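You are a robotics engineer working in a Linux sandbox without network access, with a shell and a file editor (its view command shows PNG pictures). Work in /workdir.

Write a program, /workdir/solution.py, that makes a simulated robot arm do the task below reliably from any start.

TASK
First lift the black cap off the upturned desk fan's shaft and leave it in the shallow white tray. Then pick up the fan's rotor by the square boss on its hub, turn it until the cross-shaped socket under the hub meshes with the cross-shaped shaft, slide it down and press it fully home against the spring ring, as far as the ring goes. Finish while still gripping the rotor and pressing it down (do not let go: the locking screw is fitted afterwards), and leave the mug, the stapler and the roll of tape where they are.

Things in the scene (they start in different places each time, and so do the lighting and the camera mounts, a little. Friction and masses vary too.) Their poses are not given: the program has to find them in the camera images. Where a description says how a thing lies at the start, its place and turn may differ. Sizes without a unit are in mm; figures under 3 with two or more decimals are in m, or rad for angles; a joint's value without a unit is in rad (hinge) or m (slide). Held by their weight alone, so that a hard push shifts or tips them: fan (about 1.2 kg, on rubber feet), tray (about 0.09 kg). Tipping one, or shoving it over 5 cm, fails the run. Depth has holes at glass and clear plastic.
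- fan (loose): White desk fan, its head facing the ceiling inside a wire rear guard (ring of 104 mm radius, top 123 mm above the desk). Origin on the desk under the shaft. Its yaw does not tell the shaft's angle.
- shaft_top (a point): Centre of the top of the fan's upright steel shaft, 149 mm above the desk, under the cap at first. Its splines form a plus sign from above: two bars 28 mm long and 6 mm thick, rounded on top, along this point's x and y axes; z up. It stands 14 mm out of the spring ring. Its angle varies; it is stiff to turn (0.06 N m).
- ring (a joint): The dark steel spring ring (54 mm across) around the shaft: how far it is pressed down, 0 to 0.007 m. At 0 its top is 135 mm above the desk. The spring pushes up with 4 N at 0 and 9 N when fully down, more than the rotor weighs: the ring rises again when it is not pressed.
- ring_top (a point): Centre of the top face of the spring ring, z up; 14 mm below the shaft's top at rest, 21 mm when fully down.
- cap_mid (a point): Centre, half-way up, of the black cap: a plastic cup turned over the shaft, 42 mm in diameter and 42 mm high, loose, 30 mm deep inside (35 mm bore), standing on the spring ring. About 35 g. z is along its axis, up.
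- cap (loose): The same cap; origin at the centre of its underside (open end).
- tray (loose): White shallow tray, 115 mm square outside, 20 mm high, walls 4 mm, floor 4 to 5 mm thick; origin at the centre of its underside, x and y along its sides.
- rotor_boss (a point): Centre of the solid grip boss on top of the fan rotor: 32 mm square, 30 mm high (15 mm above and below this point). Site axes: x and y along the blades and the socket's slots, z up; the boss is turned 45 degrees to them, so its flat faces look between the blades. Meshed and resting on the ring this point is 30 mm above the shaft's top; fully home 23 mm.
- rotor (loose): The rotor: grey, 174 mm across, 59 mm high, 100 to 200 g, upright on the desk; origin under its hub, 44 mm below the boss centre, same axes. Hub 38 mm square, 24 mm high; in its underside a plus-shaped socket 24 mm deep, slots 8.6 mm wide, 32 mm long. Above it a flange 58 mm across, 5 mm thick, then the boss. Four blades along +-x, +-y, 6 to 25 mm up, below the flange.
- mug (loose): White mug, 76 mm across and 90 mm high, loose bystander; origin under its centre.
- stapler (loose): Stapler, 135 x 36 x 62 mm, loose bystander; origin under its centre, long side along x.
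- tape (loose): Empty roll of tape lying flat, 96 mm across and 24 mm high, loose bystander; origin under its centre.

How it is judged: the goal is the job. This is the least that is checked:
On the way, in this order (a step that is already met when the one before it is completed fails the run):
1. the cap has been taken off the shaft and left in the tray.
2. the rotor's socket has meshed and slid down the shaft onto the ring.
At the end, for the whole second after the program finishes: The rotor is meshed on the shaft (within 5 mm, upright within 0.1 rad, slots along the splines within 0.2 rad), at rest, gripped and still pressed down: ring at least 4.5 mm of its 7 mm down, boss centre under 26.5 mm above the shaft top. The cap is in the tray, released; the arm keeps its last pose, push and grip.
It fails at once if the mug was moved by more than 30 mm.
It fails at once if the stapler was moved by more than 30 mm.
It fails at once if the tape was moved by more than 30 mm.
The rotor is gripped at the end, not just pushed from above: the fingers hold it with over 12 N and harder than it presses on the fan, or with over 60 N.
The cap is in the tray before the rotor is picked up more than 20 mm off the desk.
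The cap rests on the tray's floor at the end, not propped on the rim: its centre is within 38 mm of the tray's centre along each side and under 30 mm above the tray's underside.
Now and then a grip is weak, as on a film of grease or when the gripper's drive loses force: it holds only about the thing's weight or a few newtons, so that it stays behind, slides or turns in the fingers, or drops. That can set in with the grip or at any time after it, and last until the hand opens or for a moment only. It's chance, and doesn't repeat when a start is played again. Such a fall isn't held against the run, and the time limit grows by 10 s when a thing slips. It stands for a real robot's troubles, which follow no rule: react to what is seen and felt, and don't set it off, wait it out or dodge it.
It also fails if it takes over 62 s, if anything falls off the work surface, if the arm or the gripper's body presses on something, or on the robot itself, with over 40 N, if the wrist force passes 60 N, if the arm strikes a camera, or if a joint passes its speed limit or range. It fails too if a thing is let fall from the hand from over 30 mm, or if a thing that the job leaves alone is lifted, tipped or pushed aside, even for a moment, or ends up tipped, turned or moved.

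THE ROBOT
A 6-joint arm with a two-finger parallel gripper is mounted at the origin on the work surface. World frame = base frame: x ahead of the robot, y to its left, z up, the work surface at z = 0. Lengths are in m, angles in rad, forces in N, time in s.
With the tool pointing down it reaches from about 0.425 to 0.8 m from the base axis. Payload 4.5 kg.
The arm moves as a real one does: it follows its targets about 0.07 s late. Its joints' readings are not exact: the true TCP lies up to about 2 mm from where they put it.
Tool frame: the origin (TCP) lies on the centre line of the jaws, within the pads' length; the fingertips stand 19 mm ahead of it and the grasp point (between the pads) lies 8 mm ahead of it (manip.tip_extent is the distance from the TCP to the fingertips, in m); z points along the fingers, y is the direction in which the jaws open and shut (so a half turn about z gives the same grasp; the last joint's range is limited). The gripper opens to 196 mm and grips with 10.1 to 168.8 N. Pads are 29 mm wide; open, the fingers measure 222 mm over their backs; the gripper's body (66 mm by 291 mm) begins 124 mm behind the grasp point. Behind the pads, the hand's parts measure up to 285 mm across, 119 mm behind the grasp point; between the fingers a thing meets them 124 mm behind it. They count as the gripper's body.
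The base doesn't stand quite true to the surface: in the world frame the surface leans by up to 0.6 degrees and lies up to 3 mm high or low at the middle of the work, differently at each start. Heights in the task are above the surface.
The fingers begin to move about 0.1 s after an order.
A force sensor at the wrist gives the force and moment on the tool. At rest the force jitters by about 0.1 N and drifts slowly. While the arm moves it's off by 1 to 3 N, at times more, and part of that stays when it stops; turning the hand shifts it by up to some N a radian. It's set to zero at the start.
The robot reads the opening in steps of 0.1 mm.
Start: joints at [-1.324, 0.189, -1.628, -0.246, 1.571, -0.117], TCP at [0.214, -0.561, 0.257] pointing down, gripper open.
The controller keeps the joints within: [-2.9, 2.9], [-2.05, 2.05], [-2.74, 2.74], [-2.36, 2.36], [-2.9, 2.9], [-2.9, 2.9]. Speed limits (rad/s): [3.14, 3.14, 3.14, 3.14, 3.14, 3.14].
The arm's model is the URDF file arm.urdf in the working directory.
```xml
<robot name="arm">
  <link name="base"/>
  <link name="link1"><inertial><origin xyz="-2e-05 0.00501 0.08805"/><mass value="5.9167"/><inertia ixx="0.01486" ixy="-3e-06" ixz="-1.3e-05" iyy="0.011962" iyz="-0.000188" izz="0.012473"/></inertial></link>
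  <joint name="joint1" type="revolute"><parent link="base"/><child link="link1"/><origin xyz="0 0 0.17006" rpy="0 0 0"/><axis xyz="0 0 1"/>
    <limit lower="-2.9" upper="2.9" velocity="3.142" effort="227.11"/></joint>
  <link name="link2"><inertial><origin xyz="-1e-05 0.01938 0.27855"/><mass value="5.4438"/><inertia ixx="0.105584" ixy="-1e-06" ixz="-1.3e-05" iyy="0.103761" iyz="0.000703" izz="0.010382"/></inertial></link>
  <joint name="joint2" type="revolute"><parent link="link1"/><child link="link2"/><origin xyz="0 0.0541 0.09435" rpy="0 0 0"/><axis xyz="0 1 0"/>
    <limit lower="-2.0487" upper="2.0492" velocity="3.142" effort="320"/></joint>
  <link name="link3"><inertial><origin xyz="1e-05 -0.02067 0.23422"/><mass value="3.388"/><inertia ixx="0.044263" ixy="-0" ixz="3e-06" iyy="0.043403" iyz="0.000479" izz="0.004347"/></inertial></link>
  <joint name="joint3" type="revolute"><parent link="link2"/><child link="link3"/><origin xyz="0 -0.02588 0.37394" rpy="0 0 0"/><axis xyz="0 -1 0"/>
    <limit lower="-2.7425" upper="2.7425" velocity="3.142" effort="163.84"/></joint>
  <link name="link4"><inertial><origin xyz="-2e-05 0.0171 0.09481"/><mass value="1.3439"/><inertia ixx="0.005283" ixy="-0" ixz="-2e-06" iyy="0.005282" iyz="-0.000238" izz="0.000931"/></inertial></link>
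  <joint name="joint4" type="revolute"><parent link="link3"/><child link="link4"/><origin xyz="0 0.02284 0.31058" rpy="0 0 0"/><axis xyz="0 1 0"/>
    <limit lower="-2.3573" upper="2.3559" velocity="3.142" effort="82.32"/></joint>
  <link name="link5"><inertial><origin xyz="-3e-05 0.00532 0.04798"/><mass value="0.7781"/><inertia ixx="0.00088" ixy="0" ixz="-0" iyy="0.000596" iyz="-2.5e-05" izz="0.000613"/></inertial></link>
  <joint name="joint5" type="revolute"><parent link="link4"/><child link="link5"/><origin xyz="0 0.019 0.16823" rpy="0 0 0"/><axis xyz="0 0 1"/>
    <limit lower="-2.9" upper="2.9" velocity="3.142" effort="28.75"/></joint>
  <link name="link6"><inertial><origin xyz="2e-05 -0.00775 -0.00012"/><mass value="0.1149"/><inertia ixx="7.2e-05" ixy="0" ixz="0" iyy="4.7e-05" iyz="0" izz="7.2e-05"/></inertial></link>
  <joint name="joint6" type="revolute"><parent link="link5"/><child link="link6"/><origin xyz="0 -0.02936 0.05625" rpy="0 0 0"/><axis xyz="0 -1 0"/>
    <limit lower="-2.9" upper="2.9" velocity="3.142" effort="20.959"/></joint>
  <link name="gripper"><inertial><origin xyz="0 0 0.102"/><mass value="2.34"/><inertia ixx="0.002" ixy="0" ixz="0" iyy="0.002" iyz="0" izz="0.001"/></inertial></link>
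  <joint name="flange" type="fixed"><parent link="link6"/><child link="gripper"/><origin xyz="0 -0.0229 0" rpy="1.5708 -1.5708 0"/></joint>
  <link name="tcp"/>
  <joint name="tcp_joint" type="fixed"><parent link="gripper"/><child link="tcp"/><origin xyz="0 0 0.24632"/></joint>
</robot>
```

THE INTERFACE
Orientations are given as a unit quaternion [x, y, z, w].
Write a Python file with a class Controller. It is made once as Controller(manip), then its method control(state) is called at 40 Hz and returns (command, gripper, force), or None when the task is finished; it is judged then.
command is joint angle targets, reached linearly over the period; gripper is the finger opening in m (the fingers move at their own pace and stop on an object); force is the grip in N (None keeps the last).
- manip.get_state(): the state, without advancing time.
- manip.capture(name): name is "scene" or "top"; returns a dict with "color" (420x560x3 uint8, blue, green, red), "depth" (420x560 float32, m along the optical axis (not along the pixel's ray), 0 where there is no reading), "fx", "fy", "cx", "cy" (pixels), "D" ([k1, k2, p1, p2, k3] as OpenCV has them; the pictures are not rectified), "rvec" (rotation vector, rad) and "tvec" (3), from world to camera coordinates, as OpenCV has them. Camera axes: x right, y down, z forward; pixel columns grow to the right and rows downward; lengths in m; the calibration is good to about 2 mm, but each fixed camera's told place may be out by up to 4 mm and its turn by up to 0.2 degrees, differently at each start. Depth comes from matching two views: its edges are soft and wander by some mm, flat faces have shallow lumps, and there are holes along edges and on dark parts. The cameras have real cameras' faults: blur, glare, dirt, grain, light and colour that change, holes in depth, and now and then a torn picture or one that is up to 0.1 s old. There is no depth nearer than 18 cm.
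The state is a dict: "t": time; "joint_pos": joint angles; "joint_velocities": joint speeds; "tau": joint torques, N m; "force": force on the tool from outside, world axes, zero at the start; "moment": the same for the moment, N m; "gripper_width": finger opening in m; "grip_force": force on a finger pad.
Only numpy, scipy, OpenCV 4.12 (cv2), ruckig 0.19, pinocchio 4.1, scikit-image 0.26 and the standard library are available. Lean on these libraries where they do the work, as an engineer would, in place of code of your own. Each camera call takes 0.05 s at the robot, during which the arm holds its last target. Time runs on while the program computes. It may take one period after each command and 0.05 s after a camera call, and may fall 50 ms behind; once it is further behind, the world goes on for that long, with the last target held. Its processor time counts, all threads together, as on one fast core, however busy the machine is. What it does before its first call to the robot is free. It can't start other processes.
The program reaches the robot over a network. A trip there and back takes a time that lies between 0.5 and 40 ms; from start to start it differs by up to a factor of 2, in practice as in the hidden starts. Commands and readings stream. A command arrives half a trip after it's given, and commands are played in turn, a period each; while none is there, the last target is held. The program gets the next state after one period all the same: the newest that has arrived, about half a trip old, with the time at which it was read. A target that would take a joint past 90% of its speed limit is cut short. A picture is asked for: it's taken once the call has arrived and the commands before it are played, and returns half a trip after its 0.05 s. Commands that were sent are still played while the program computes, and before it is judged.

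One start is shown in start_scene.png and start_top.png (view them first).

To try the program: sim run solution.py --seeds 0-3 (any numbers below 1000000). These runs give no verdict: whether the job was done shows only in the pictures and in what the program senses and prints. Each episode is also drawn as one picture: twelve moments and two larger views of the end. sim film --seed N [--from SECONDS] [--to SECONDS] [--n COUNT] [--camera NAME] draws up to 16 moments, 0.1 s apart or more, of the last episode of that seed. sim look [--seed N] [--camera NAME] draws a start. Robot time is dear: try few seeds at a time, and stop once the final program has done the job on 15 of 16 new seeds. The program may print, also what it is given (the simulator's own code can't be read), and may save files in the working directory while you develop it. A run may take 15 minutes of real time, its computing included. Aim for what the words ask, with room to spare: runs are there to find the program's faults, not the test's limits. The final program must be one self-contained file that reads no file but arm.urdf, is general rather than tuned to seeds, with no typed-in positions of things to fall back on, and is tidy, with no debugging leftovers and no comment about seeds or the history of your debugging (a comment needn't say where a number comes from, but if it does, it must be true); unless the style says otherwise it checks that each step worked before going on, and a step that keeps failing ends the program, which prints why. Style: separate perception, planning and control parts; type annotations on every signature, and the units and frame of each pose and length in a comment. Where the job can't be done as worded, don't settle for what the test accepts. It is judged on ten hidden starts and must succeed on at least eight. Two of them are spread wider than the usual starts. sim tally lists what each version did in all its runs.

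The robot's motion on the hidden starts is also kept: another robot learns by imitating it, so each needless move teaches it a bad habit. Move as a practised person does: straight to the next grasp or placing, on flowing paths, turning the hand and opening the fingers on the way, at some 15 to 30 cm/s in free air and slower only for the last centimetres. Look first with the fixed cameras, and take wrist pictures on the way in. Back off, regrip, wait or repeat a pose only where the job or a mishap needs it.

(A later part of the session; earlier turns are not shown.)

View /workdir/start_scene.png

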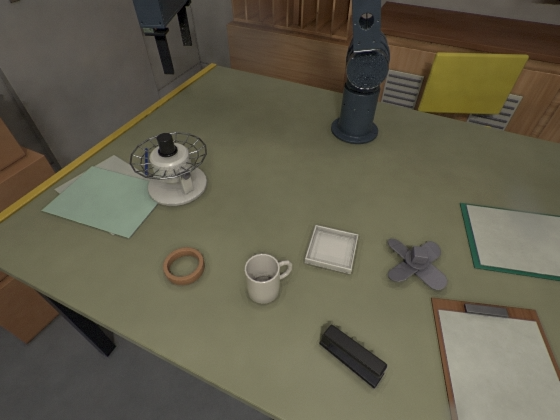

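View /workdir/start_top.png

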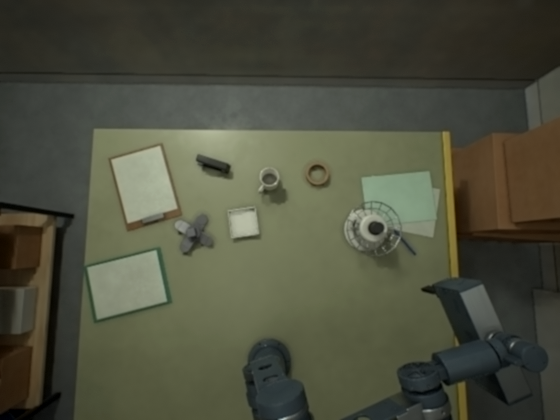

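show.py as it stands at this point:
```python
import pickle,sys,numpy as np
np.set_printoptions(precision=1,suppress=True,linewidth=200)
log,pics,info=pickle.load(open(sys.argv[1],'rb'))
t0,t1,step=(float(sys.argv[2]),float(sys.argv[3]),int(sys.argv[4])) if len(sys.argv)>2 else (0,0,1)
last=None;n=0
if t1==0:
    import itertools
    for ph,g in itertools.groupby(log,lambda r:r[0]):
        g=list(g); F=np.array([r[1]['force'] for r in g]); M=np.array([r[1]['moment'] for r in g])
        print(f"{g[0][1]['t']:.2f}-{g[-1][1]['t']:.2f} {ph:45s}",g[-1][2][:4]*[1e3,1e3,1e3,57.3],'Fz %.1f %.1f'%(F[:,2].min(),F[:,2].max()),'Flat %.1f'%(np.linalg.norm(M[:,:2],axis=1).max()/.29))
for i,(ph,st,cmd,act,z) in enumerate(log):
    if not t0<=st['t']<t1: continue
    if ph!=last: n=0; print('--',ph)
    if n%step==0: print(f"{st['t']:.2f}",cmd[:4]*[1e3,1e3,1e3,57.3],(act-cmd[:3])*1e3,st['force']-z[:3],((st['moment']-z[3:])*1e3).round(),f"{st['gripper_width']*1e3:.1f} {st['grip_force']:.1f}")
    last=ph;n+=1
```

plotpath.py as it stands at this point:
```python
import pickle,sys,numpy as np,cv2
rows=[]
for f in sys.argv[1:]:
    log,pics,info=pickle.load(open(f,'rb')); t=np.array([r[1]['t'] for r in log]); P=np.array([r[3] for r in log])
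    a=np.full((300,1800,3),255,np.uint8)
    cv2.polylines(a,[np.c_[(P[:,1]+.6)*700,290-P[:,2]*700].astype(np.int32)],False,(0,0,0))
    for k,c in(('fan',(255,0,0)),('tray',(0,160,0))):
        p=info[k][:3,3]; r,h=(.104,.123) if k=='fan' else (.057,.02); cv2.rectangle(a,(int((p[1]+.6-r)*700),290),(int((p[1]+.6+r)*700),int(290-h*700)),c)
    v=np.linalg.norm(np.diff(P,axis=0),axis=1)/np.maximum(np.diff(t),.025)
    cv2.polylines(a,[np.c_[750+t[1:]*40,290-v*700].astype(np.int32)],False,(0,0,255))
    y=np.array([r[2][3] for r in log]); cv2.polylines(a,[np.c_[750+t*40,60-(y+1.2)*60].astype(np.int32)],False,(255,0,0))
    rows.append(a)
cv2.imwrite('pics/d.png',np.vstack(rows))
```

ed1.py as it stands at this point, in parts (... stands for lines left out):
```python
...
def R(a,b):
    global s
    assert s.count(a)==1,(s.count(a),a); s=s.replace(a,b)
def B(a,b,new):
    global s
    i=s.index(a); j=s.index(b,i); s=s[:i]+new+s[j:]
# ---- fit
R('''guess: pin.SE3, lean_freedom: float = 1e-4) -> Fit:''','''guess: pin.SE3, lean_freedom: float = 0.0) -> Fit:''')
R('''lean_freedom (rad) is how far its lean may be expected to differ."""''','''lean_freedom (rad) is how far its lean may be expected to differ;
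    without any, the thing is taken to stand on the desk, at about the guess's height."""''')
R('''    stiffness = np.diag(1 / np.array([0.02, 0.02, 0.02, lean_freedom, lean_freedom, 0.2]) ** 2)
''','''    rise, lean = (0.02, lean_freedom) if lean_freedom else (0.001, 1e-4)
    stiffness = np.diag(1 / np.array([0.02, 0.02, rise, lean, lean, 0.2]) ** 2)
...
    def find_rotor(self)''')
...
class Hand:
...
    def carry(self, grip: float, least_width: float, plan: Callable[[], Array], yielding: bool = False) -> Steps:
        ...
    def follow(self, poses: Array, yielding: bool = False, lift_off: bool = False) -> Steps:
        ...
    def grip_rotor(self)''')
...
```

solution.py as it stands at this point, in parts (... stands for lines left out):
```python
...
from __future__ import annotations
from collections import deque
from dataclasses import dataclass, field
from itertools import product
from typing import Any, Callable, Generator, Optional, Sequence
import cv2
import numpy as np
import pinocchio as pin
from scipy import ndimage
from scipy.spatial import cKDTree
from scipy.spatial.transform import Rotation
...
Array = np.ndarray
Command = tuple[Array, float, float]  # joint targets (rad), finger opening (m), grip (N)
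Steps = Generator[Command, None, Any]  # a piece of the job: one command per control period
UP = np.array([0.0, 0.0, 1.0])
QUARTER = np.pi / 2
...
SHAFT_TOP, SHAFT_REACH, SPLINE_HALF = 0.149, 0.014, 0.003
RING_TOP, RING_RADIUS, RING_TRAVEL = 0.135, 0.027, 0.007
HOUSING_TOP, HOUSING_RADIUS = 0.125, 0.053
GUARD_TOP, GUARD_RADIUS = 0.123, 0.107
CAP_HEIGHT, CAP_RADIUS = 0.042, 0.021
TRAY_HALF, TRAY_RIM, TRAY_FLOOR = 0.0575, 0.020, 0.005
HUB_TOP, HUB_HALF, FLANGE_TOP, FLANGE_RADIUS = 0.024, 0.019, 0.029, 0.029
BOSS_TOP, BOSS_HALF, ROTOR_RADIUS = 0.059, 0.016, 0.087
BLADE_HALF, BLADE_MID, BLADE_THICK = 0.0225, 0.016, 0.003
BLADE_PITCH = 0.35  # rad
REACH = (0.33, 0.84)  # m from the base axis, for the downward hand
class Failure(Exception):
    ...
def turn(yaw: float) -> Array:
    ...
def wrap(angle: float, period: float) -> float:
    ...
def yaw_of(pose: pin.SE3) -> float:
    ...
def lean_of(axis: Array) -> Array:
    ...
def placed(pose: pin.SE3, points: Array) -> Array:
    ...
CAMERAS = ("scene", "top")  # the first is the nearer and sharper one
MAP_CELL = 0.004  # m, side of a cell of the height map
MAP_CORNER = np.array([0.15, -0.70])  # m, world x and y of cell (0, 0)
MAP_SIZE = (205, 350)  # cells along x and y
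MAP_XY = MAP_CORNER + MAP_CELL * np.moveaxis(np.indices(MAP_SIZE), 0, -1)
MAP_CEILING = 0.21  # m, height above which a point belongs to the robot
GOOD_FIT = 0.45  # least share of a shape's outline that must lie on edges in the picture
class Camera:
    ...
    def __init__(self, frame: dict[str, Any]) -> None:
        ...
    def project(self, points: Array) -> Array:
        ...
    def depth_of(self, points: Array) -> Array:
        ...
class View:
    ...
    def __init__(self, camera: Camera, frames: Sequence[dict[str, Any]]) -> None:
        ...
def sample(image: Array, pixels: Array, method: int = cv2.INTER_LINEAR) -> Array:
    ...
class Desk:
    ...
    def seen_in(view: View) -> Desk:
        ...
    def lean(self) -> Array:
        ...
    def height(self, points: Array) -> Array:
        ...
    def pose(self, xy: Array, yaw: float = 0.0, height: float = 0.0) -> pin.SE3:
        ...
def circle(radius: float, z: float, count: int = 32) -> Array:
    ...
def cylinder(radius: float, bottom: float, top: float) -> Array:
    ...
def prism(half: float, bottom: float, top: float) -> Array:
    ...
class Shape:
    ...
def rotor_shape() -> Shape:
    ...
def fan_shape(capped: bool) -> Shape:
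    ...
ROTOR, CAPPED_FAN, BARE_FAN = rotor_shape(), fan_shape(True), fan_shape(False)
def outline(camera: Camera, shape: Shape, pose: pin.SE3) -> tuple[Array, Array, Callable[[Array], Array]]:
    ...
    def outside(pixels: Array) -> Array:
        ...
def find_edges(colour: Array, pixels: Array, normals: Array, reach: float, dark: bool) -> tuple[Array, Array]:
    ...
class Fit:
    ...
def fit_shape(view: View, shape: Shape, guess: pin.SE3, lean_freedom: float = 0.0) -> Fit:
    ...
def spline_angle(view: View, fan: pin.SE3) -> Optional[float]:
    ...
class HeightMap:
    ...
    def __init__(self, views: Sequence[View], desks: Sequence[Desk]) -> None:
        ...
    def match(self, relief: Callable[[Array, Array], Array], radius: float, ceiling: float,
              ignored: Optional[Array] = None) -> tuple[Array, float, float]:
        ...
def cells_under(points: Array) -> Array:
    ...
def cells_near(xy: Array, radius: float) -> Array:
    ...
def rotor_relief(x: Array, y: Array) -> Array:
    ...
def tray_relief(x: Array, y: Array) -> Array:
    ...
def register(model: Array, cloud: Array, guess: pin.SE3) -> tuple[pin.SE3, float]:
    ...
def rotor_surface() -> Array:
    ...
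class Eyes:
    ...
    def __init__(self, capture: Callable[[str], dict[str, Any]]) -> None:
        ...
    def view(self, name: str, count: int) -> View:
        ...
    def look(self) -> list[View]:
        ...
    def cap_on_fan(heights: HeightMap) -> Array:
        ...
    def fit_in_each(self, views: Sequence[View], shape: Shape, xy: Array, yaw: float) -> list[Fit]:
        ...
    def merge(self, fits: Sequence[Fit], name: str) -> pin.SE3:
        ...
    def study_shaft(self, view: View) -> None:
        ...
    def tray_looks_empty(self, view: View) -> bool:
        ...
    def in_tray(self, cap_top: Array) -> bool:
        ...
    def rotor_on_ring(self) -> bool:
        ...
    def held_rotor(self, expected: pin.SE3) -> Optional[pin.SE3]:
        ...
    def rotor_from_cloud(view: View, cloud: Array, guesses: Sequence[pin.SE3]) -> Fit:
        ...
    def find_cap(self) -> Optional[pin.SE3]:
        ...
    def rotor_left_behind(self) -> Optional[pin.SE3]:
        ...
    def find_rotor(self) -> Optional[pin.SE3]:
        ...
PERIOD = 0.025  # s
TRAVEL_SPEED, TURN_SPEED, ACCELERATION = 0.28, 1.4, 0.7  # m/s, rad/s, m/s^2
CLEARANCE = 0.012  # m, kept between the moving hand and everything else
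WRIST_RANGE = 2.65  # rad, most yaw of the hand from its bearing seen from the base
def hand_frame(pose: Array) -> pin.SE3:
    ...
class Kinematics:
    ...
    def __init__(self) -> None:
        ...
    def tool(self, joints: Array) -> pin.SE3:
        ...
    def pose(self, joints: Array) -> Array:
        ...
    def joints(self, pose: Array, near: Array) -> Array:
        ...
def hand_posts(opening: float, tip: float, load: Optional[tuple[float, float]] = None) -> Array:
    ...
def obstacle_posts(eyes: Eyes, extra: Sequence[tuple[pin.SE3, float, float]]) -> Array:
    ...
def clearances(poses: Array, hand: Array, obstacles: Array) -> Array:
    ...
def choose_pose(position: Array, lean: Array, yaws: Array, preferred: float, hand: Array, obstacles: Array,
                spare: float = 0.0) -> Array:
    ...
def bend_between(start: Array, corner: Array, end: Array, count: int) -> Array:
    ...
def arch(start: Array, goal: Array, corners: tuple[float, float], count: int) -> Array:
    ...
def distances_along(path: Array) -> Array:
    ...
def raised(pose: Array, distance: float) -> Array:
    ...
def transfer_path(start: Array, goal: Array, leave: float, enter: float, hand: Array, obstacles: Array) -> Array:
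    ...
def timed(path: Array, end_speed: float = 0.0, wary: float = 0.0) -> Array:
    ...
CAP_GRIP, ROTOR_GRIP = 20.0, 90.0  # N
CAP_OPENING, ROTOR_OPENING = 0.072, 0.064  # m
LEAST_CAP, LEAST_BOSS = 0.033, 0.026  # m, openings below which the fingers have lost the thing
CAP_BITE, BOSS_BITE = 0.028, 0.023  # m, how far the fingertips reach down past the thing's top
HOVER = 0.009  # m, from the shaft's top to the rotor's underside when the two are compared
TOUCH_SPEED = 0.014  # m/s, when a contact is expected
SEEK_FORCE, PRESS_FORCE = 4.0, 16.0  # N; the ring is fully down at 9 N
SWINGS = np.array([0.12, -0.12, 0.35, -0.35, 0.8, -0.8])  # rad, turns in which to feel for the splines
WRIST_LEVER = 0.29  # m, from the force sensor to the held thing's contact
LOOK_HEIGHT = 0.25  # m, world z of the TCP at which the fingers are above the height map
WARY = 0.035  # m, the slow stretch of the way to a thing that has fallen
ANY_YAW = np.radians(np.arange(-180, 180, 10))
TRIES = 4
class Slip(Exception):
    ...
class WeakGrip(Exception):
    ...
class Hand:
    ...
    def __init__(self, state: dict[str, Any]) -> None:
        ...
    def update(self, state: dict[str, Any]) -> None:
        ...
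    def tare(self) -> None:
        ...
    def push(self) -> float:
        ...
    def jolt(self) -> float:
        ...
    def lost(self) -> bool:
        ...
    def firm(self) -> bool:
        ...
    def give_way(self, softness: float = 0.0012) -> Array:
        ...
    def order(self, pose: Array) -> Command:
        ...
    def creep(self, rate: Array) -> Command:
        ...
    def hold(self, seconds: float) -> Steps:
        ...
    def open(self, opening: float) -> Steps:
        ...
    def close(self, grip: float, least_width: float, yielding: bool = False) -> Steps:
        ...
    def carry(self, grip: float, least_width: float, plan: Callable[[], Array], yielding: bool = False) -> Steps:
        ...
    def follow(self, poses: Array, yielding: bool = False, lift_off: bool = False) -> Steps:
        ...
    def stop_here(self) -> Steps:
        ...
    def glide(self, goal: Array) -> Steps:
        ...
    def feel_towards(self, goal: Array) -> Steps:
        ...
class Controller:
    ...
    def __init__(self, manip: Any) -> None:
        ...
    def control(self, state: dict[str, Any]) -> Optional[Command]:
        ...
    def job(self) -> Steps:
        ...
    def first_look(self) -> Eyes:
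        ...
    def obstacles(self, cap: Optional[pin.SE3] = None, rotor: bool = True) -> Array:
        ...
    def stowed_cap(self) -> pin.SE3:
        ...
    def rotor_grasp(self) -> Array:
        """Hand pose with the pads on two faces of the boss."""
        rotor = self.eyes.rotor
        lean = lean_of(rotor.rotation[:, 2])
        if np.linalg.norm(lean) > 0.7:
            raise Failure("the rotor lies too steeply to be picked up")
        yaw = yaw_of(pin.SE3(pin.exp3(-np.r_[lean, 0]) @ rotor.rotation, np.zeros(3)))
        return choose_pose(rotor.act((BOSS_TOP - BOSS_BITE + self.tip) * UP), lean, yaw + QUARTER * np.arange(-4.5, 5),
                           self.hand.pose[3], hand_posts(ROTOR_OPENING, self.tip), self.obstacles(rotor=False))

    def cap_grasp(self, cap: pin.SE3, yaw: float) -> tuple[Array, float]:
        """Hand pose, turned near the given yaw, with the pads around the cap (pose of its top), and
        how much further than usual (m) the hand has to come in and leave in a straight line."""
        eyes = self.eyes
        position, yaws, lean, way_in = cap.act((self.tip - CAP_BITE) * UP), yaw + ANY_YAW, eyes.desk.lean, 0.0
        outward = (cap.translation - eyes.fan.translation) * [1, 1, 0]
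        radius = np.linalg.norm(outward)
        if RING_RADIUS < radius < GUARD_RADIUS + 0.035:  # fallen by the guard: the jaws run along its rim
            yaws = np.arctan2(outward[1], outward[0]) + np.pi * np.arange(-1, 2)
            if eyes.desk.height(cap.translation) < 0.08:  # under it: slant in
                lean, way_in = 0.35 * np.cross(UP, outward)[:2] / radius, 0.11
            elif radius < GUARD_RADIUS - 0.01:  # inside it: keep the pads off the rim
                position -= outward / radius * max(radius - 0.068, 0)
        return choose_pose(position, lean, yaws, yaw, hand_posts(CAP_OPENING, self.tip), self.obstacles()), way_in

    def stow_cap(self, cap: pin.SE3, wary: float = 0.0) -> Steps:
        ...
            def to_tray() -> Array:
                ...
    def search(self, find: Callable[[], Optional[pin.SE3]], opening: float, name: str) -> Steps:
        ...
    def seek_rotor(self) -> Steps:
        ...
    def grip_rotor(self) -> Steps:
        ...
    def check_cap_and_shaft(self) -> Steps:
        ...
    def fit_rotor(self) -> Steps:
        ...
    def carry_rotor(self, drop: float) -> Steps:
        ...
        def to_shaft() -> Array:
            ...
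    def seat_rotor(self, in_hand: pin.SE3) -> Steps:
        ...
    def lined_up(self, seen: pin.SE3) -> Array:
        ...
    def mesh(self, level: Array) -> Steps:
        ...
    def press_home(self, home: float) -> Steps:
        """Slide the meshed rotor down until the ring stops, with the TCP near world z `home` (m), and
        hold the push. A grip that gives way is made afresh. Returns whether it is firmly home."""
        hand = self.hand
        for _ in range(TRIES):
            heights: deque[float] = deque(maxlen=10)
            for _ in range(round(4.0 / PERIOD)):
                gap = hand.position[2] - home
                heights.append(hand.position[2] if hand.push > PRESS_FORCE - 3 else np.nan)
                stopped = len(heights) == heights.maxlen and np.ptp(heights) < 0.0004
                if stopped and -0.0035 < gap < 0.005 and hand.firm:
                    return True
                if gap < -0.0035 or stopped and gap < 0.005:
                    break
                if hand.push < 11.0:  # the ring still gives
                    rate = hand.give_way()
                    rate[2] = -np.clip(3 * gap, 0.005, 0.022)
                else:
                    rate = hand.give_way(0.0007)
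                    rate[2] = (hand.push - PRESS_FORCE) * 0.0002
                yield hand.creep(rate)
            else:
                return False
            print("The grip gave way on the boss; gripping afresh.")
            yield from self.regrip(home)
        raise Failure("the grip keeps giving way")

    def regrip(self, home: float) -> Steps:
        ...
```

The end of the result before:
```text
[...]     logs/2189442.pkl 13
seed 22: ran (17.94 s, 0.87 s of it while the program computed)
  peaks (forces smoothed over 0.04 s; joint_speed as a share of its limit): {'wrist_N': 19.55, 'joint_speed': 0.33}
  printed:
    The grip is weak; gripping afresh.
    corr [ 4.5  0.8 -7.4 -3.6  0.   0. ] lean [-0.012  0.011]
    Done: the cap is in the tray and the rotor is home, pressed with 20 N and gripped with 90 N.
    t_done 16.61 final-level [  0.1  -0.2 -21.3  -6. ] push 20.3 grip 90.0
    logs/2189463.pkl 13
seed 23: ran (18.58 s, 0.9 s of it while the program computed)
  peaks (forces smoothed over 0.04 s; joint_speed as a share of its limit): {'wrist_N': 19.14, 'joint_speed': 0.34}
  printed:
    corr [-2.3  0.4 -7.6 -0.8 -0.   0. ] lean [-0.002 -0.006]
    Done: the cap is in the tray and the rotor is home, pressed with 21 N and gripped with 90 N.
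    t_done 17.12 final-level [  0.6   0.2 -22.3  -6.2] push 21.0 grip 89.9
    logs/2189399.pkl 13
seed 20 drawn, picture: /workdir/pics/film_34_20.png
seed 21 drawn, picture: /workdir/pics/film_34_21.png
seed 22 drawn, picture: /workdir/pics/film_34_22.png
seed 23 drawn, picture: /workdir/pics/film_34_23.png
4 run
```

```bash
cd /workdir; python show.py logs/2189528.pkl 12.5 19 3 | cut -c1-120; python plotpath.py logs/2189*.pkl
```

View /workdir/pics/d.png

```text
-- fit_rotor/carry_rotor/carry/follow
12.50 [ 542.5 -358.7  221.4  -83.8] [-0.   0.5  4.5] [ 0.4 -0.  -2.9] [ -4. -24.  -4.] 31.9 14.8
12.57 [ 542.5 -358.7  219.9  -83.8] [0.  0.5 2.7] [ 0.3  0.5 -2.3] [  9. -24. -24.] 31.9 14.8
12.65 [ 542.5 -358.7  219.1  -83.8] [0.1 0.4 1.5] [ 0.6  0.  -1.8] [  3.  -4. -12.] 31.9 14.8
12.72 [ 542.5 -358.7  219.1  -83.8] [0.1 0.2 0.6] [ 0.7 -0.2 -2. ] [ 11. -12.   3.] 31.9 14.8
-- fit_rotor/seat_rotor/hold
12.75 [ 542.5 -358.7  219.1  -83.8] [0.1 0.2 0.4] [ 0.6  0.  -1.8] [  0. -12.  -5.] 31.9 14.8
12.82 [ 542.5 -358.7  219.1  -83.8] [0.1 0.1 0.2] [ 0.6  0.5 -1.4] [  9. -17.  -5.] 31.9 14.8
-- fit_rotor/seat_rotor/follow
12.90 [ 542.5 -358.7  219.   -83.8] [0.  0.  0.2] [-0.1 -0.1  0.2] [-2.  5. -8.] 31.9 14.8
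13.20 [ 543.2 -358.3  218.1  -83.8] [-0.7 -0.4  1. ] [-0.1  0.   0.1] [10. -2.  7.] 31.9 14.8
13.28 [ 544.5 -357.8  215.5  -83.7] [-1.8 -1.1  3.4] [-0.4  0.1  0.9] [-11.  59.  -4.] 31.9 14.8
13.35 [ 545.1 -357.5  212.7  -83.7] [-1.4 -1.3  4.5] [-0.5  0.2  0.5] [-12.   2.  -3.] 31.9 14.8
-- fit_rotor/seat_rotor/mesh
13.40 [ 545.2 -357.5  211.6  -83.7] [-0.9 -0.9  3.6] [ 0.  -0.2  0. ] [ 11. -35.  -4.] 31.9 14.8
13.47 [ 545.2 -357.5  210.6  -83.7] [-0.5 -0.4  1.7] [ 0.7  0.2 -0. ] [ 25. -21.  -6.] 31.9 14.8
13.55 [ 545.2 -357.5  209.5  -83.7] [-0.4 -0.2  1.2] [-0.1  0.6  0.1] [ 17.   7. -12.] 31.9 14.8
13.62 [ 545.2 -357.5  208.5  -83.7] [-0.2 -0.2  1.4] [-0.1  0.5  0.7] [11.  1.  8.] 31.9 14.8
13.70 [ 545.2 -357.5  207.4  -83.7] [-0.1 -0.2  1.6] [0.4 0.2 0.3] [11. -8. -3.] 31.9 14.8
13.78 [ 545.2 -357.5  206.4  -83.7] [-0.  -0.1  1.6] [ 0.4 -0.5  0.3] [ 6.  2. -3.] 31.9 14.8
13.85 [ 545.2 -357.5  205.3  -83.7] [-0.  -0.1  1.6] [ 0.1  0.5 -0.5] [ 5. -2. -8.] 31.9 14.8
13.93 [ 545.2 -357.5  204.3  -83.7] [-0.  -0.   1.6] [-0.  -0.3 -0.3] [-6.  2.  2.] 31.9 14.8
14.00 [ 545.2 -357.5  203.2  -83.7] [-0.  -0.   1.6] [ 0.4 -0.2 -0.1] [-0.  3.  8.] 31.9 14.8
14.07 [ 545.2 -357.5  202.2  -83.7] [-0.  -0.   1.6] [ 0.1 -0.4 -0.6] [  0. -10. -10.] 31.9 14.8
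-- fit_rotor/seat_rotor/press_home
14.10 [ 545.2 -357.5  201.6  -83.7] [-0.  -0.   1.8] [ 0.2  0.2 -0.6] [-2. -7. -2.] 31.9 14.8
14.18 [ 545.2 -357.5  200.   -83.7] [ 0.  -0.   2.4] [-0.   0.1  0. ] [-2. -4. -5.] 31.9 14.8
14.25 [ 545.2 -357.5  198.3  -83.7] [ 0.  -0.   2.6] [-0.1  0.4  0.3] [ 5.  2. -1.] 31.9 14.8
14.32 [ 545.2 -357.5  196.7  -83.7] [ 0.  -0.   2.5] [0.2 0.6 0. ] [  6. -12. -12.] 31.9 14.8
14.40 [ 545.2 -357.5  195.   -83.7] [-0.   0.   2.5] [0.9 0.3 0.6] [ 6. -3.  6.] 31.9 14.8
14.47 [ 545.2 -357.5  193.4  -83.7] [ 0.  -0.   2.5] [0.5 0.4 2.7] [ 53. 122.  -4.] 31.9 14.8
14.55 [ 545.1 -357.5  191.9  -83.7] [ 0.3 -0.2  2.7] [-0.6 -0.   2.5] [-27. 184.  12.] 31.9 14.8
14.62 [ 545.1 -357.5  190.8  -83.7] [ 0.3 -0.2  2.3] [ 0.1 -0.3  2.5] [-13.  20.  17.] 31.9 14.8
14.70 [ 545.1 -357.5  189.9  -83.7] [ 0.2 -0.1  1.7] [0.5 0.4 3.1] [ 12. -99.   5.] 31.9 14.8
14.78 [ 545.1 -357.5  189.4  -83.7] [ 0.2 -0.   1.2] [ 1.1 -0.2  2.1] [  14. -163.    0.] 31.9 14.8
14.85 [ 545.2 -357.5  189.   -83.7] [ 0.1 -0.   0.8] [0.2 0.2 2.9] [  24. -193.    6.] 31.9 14.8
14.93 [ 545.2 -357.5  188.6  -83.7] [ 0.1 -0.   0.7] [0.4 0.1 2.4] [  18. -178.    6.] 31.9 14.8
15.00 [ 545.3 -357.5  188.3  -83.7] [ 0.1 -0.   0.7] [0.8 0.1 2.6] [  13. -155.    7.] 31.9 14.8
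15.07 [ 545.3 -357.5  187.9  -83.7] [ 0.  -0.   0.7] [0.9 0.  2.8] [  17. -148.   11.] 31.9 14.8
15.15 [ 545.3 -357.5  187.5  -83.7] [ 0.  -0.   0.6] [ 0.3 -0.2  2.9] [   4. -110.    8.] 31.9 14.8
15.22 [ 545.3 -357.5  187.1  -83.7] [0.  0.  0.6] [ 0.2 -0.5  3. ] [ -7. -35.   9.] 31.9 14.8
15.30 [ 545.3 -357.5  186.8  -83.7] [0.  0.  0.6] [ 0.3 -0.1  2.6] [-14. -33.   6.] 31.9 14.8
15.38 [ 545.3 -357.4  186.4  -83.7] [ 0.1 -0.   0.7] [-0.3  0.2  4.5] [104. 145.  11.] 31.9 15.0
15.45 [ 545.3 -357.4  186.   -83.7] [ 0.2 -0.   0.8] [-0.4  0.3  4.5] [101. 156.   8.] 31.9 14.9
15.53 [ 545.2 -357.4  185.6  -83.7] [ 0.2 -0.1  0.8] [-0.4  0.2  4.6] [ 76. 121.  15.] 31.9 14.9
15.60 [ 545.2 -357.4  185.3  -83.7] [ 0.2 -0.1  0.8] [-0.6  0.2  4.8] [80. 74.  9.] 31.9 14.9
15.68 [ 545.2 -357.4  184.9  -83.7] [ 0.2 -0.1  0.8] [ 0.  -0.3  4.8] [79. 25.  8.] 31.9 14.9
15.75 [ 545.2 -357.4  184.5  -83.7] [ 0.2 -0.1  0.8] [-0.4 -0.1  5.5] [71. 13.  1.] 31.9 14.9
-- fit_rotor/seat_rotor/press_home/regrip/glide/follow
15.82 [ 545.2 -357.4  184.3  -83.7] [ 0.2 -0.1  0.7] [0.4 0.5 5.5] [ 71. -29.   1.] 31.9 14.9
15.90 [ 545.2 -357.4  185.6  -83.7] [ 0.2 -0.1 -0.9] [0.4 0.3 5.9] [  52. -119.    2.] 31.9 15.0
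15.97 [ 545.2 -357.4  188.9  -83.7] [ 0.2 -0.  -4.3] [1.4 0.  5.7] [ -14. -430.   -2.] 31.9 14.9
16.05 [ 545.2 -357.4  192.2  -83.7] [-0.2  0.3 -6.7] [ 0.3 -0.2  3.3] [ -78. -326.  -11.] 31.9 14.7
16.12 [ 545.2 -357.4  194.5  -83.7] [-0.5  0.5 -6.1] [ 0.5  0.4 -0.5] [ -11. -104.    5.] 31.9 14.3
16.20 [ 545.2 -357.4  195.4  -83.7] [-0.7  0.6 -4.2] [ 0.3  1.1 -0.7] [  3.   3. -13.] 31.9 14.8
-- fit_rotor/seat_rotor/press_home/regrip/open
16.27 [ 545.2 -357.4  195.5  -83.7] [-0.4  0.4 -1.8] [0.3 0.3 1.2] [-8. -9.  3.] 31.9 14.8
16.35 [ 545.2 -357.4  195.5  -83.7] [-0.2  0.3 -0.9] [ 0.2 -0.4  0.4] [ -6. -24.  -5.] 31.9 14.8
16.43 [ 545.2 -357.4  195.5  -83.7] [-0.2  0.2 -0.7] [ 0.3 -0.4  0.7] [-9. -3. -1.] 33.5 0.0
-- fit_rotor/seat_rotor/press_home/regrip/hold
16.48 [ 545.2 -357.4  195.5  -83.7] [-0.1  0.2 -0.5] [ 0.2 -0.   1.2] [-0. -0. -1.] 40.4 0.0
16.55 [ 545.2 -357.4  195.5  -83.7] [-0.1  0.1 -0.3] [ 0.5 -0.5  1.3] [-6. 12. -5.] 44.8 0.0
-- fit_rotor/seat_rotor/press_home/regrip/close
16.57 [ 545.2 -357.4  195.5  -83.7] [-0.1  0.1 -0.2] [0.  0.1 0.1] [ 2. -4.  2.] 45.3 0.0
16.65 [ 545.2 -357.4  195.5  -83.7] [-0.   0.1 -0.1] [ 0.1  0.3 -0. ] [ 1. -7.  4.] 45.9 0.0
16.73 [ 545.2 -357.4  195.5  -83.7] [-0.   0.1 -0.1] [-0.2  0.3  0. ] [ 3. -2. -4.] 44.4 0.0
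16.80 [ 545.2 -357.4  195.5  -83.7] [-0.1  0.  -0.1] [-1.6 -0.8 -0.1] [-76. -22.  -3.] 32.3 0.9
-- fit_rotor/seat_rotor/press_home
16.88 [ 545.2 -357.4  195.   -83.7] [-0.   0.   0.5] [-0.2  0.1 -0.6] [ 17. -41.  -0.] 31.7 89.7
16.95 [ 545.2 -357.4  193.4  -83.7] [-0.  0.  2.] [ 0.1  0.1 -0.7] [ 31. -28.  11.] 31.7 89.7
17.02 [ 545.2 -357.4  191.8  -83.7] [ 0.2 -0.2  3.6] [-0.8  0.8  1.4] [ 87. 116.   9.] 31.7 50.5
17.10 [ 545.2 -357.4  190.4  -83.7] [ 0.5 -0.5  4.3] [-0.1  0.5  1.5] [-26.  87.   3.] 31.9 11.1
17.18 [ 545.2 -357.4  189.3  -83.7] [ 0.4 -0.3  3.5] [0.6 0.3 1.1] [  20. -183.   -5.] 32.0 10.2
17.25 [ 545.2 -357.4  188.6  -83.7] [ 0.4 -0.3  2.6] [-0.3  0.3  3.3] [ 66. 126.  -2.] 31.7 90.0
17.32 [ 545.2 -357.4  188.1  -83.7] [ 0.4 -0.3  2. ] [-0.4 -0.2  4.3] [ 5. 52.  9.] 31.7 90.0
17.40 [ 545.2 -357.4  187.7  -83.7] [ 0.4 -0.3  1.6] [-0.2 -0.2  4.4] [-48. -36.  -1.] 31.7 90.0
17.48 [ 545.2 -357.4  187.4  -83.7] [ 0.4 -0.3  1.5] [ 0.  -0.   5.2] [-125. -136.    2.] 31.7 90.0
17.55 [ 545.3 -357.4  187.   -83.7] [ 0.3 -0.3  1.4] [-0.   0.1  5.8] [-112. -117.  -19.] 31.7 90.0
17.62 [ 545.3 -357.4  186.6  -83.7] [ 0.3 -0.3  1.4] [-0.3  0.4  5.9] [-40. -12.  -1.] 31.7 90.0
17.70 [ 545.3 -357.4  186.2  -83.7] [ 0.4 -0.3  1.4] [-0.5  0.5  6. ] [-12.  61.  -6.] 31.7 90.0
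17.77 [ 545.3 -357.4  185.9  -83.7] [ 0.4 -0.3  1.4] [-0.7  0.5  6.5] [ 23. 109.  -3.] 31.7 90.0
17.85 [ 545.2 -357.4  185.5  -83.7] [ 0.4 -0.3  1.4] [-0.7  0.5  6.1] [ 34. 152.  -2.] 31.7 90.0
17.93 [ 545.2 -357.4  185.1  -83.7] [ 0.5 -0.3  1.5] [-0.7  0.5  6.8] [ 51. 175.  -3.] 31.7 90.0
18.00 [ 545.1 -357.4  184.7  -83.7] [ 0.5 -0.3  1.5] [-0.9  0.7  7. ] [ 58. 186.  -5.] 31.7 90.0
18.07 [ 545.1 -357.4  184.4  -83.7] [ 0.5 -0.3  1.6] [-1.   0.3  7.3] [ 49. 200.  -4.] 31.7 90.0
18.15 [ 545.1 -357.4  184.   -83.7] [ 0.6 -0.3  1.6] [-1.1  0.6  7.7] [ 61. 192.  -6.] 31.7 90.0
18.23 [ 545.  -357.4  183.6  -83.7] [ 0.7 -0.4  1.8] [-2.2  1.3 10.5] [312. 636.  -8.] 31.7 90.0
18.30 [ 544.8 -357.3  183.5  -83.7] [ 0.9 -0.5  1.9] [-2.7  2.  12.5] [579. 803.  -2.] 31.7 90.0
18.38 [ 544.6 -357.1  183.4  -83.7] [ 1.2 -0.7  1.9] [-5.1  3.8 16.7] [1047. 1484.   15.] 31.7 90.0
18.45 [ 544.3 -356.9  183.5  -83.7] [ 1.5 -1.   1.8] [-6.5  4.6 20.8] [1308. 1917.   22.] 31.7 90.0
18.52 [ 544.  -356.8  183.5  -83.6] [ 1.7 -1.1  1.8] [-3.6  2.5 18.3] [ 748. 1089.   12.] 31.7 90.0
-- all
18.55 [ 544.  -356.8  183.5  -83.6] [ 1.7 -1.1  1.8] [-2.1  2.  17.3] [458. 648.   5.] 31.7 90.0
```

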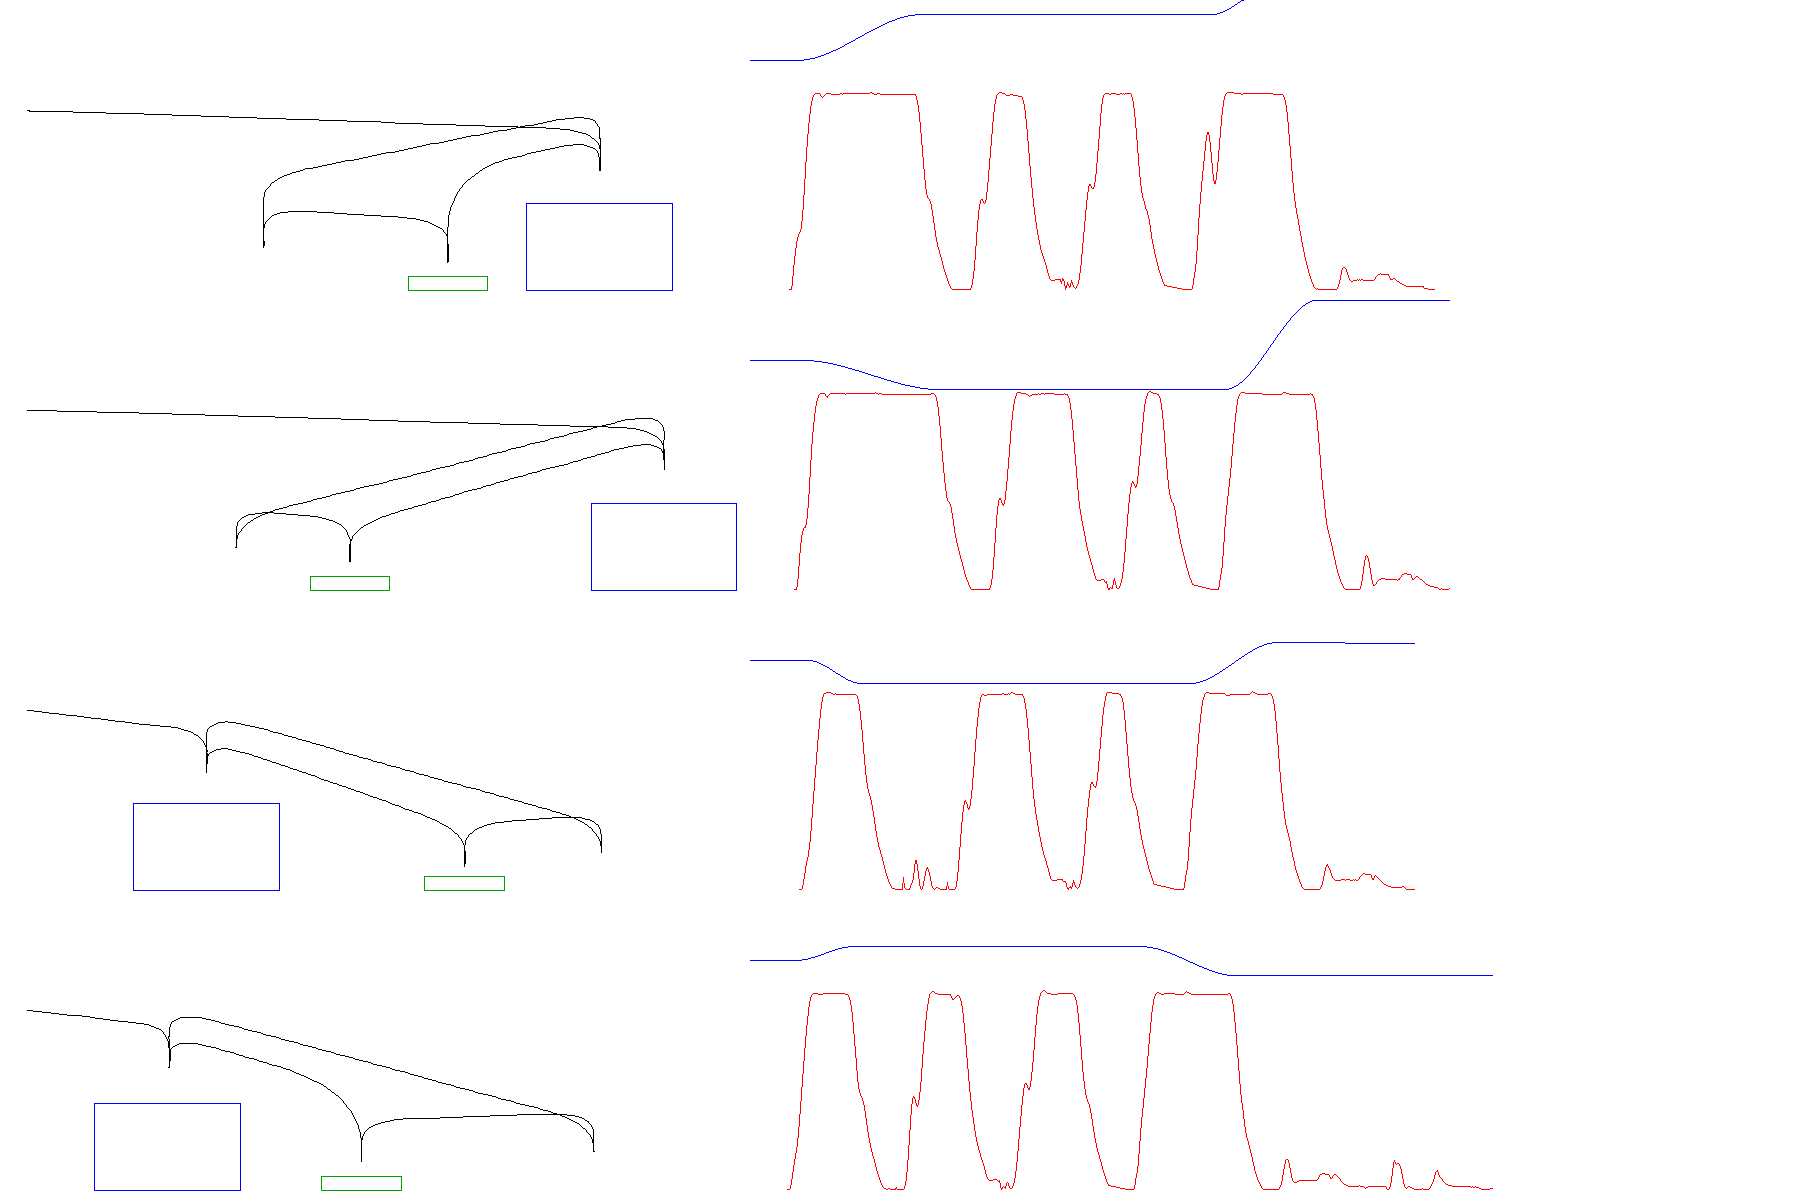

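```bash
cd /workdir; cat > ed10.py <<'E'
exec(open('ed1.py').read().split('# ---- fit')[0])
B("            heights: deque[float] = deque(maxlen=10)","                if hand.push < 11.0",'''            heights: deque[float] = deque(maxlen=10)
            weak_for = 0.0  # s
            for _ in range(round(4.0 / PERIOD)):
                gap = hand.position[2] - home
                weak_for = 0.0 if hand.firm else weak_for + PERIOD
                heights.append(hand.position[2] if hand.push > PRESS_FORCE - 3 else np.nan)
                if gap < -0.0035 or (weak_for > 0.35 and gap < RING_TRAVEL + 0.001):
                    break
                if len(heights) == heights.maxlen and np.ptp(heights) < 0.0004 and gap < 0.005 and hand.firm:
                    return True
''')
B("        return choose_pose(rotor.act(","\n    def cap_grasp",'''        # Of the four ways to take it, prefer one near the present turn that also suits the wrist at the fan.
        bearing = np.arctan2(self.eyes.fan.translation[1], self.eyes.fan.translation[0])
        return choose_pose(rotor.act((BOSS_TOP - BOSS_BITE + self.tip) * UP), lean, yaw + QUARTER * np.arange(-4.5, 5),
                           np.clip(self.hand.pose[3], bearing - 1.0, bearing + 1.0),
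                           hand_posts(ROTOR_OPENING, self.tip), self.obstacles(rotor=False))
''')
open('solution.py','w').write(s)
E
python ed10.py; pyflakes solution.py; sim run solution.py --seeds 100-107
```

```text
seed 100: ran (19.17 s, 0.73 s of it while the program computed)
  peaks (forces smoothed over 0.04 s; joint_speed as a share of its limit): {'wrist_N': 17.52, 'joint_speed': 0.21}
  printed:
    Done: the cap is in the tray and the rotor is home, pressed with 20 N and gripped with 90 N.
seed 101: ran (16.57 s, 0.78 s of it while the program computed)
  peaks (forces smoothed over 0.04 s; joint_speed as a share of its limit): {'wrist_N': 18.02, 'joint_speed': 0.28}
  printed:
    Done: the cap is in the tray and the rotor is home, pressed with 19 N and gripped with 90 N.
seed 102: ran (17.34 s, 0.58 s of it while the program computed)
  peaks (forces smoothed over 0.04 s; joint_speed as a share of its limit): {'wrist_N': 21.07, 'joint_speed': 0.39}
  printed:
    Done: the cap is in the tray and the rotor is home, pressed with 21 N and gripped with 90 N.
seed 103: ran (18.82 s, 0.88 s of it while the program computed)
  peaks (forces smoothed over 0.04 s; joint_speed as a share of its limit): {'wrist_N': 21.09, 'joint_speed': 0.29}
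  printed:
    Done: the cap is in the tray and the rotor is home, pressed with 18 N and gripped with 90 N.
seed 104: ran (17.55 s, 0.49 s of it while the program computed)
  peaks (forces smoothed over 0.04 s; joint_speed as a share of its limit): {'wrist_N': 20.0, 'joint_speed': 0.29}
  printed:
    Done: the cap is in the tray and the rotor is home, pressed with 20 N and gripped with 90 N.
seed 105: ran (18.57 s, 0.38 s of it while the program computed)
  peaks (forces smoothed over 0.04 s; joint_speed as a share of its limit): {'wrist_N': 19.2, 'joint_speed': 0.25}
  printed:
    Done: the cap is in the tray and the rotor is home, pressed with 19 N and gripped with 90 N.
seed 106: ran (16.02 s, 0.59 s of it while the program computed)
  peaks (forces smoothed over 0.04 s; joint_speed as a share of its limit): {'wrist_N': 18.01, 'joint_speed': 0.32}
  printed:
    Done: the cap is in the tray and the rotor is home, pressed with 18 N and gripped with 90 N.
seed 107: ran (18.29 s, 0.45 s of it while the program computed)
  peaks (forces smoothed over 0.04 s; joint_speed as a share of its limit): {'wrist_N': 18.84, 'joint_speed': 0.23}
  printed:
    Done: the cap is in the tray and the rotor is home, pressed with 20 N and gripped with 90 N.
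seed 100 drawn, picture: /workdir/pics/film_42_100.png
seed 101 drawn, picture: /workdir/pics/film_42_101.png
seed 102 drawn, picture: /workdir/pics/film_42_102.png
seed 103 drawn, picture: /workdir/pics/film_42_103.png
seed 104 drawn, picture: /workdir/pics/film_42_104.png
seed 105 drawn, picture: /workdir/pics/film_42_105.png
seed 106 drawn, picture: /workdir/pics/film_42_106.png
seed 107 drawn, picture: /workdir/pics/film_42_107.png
8 run
```

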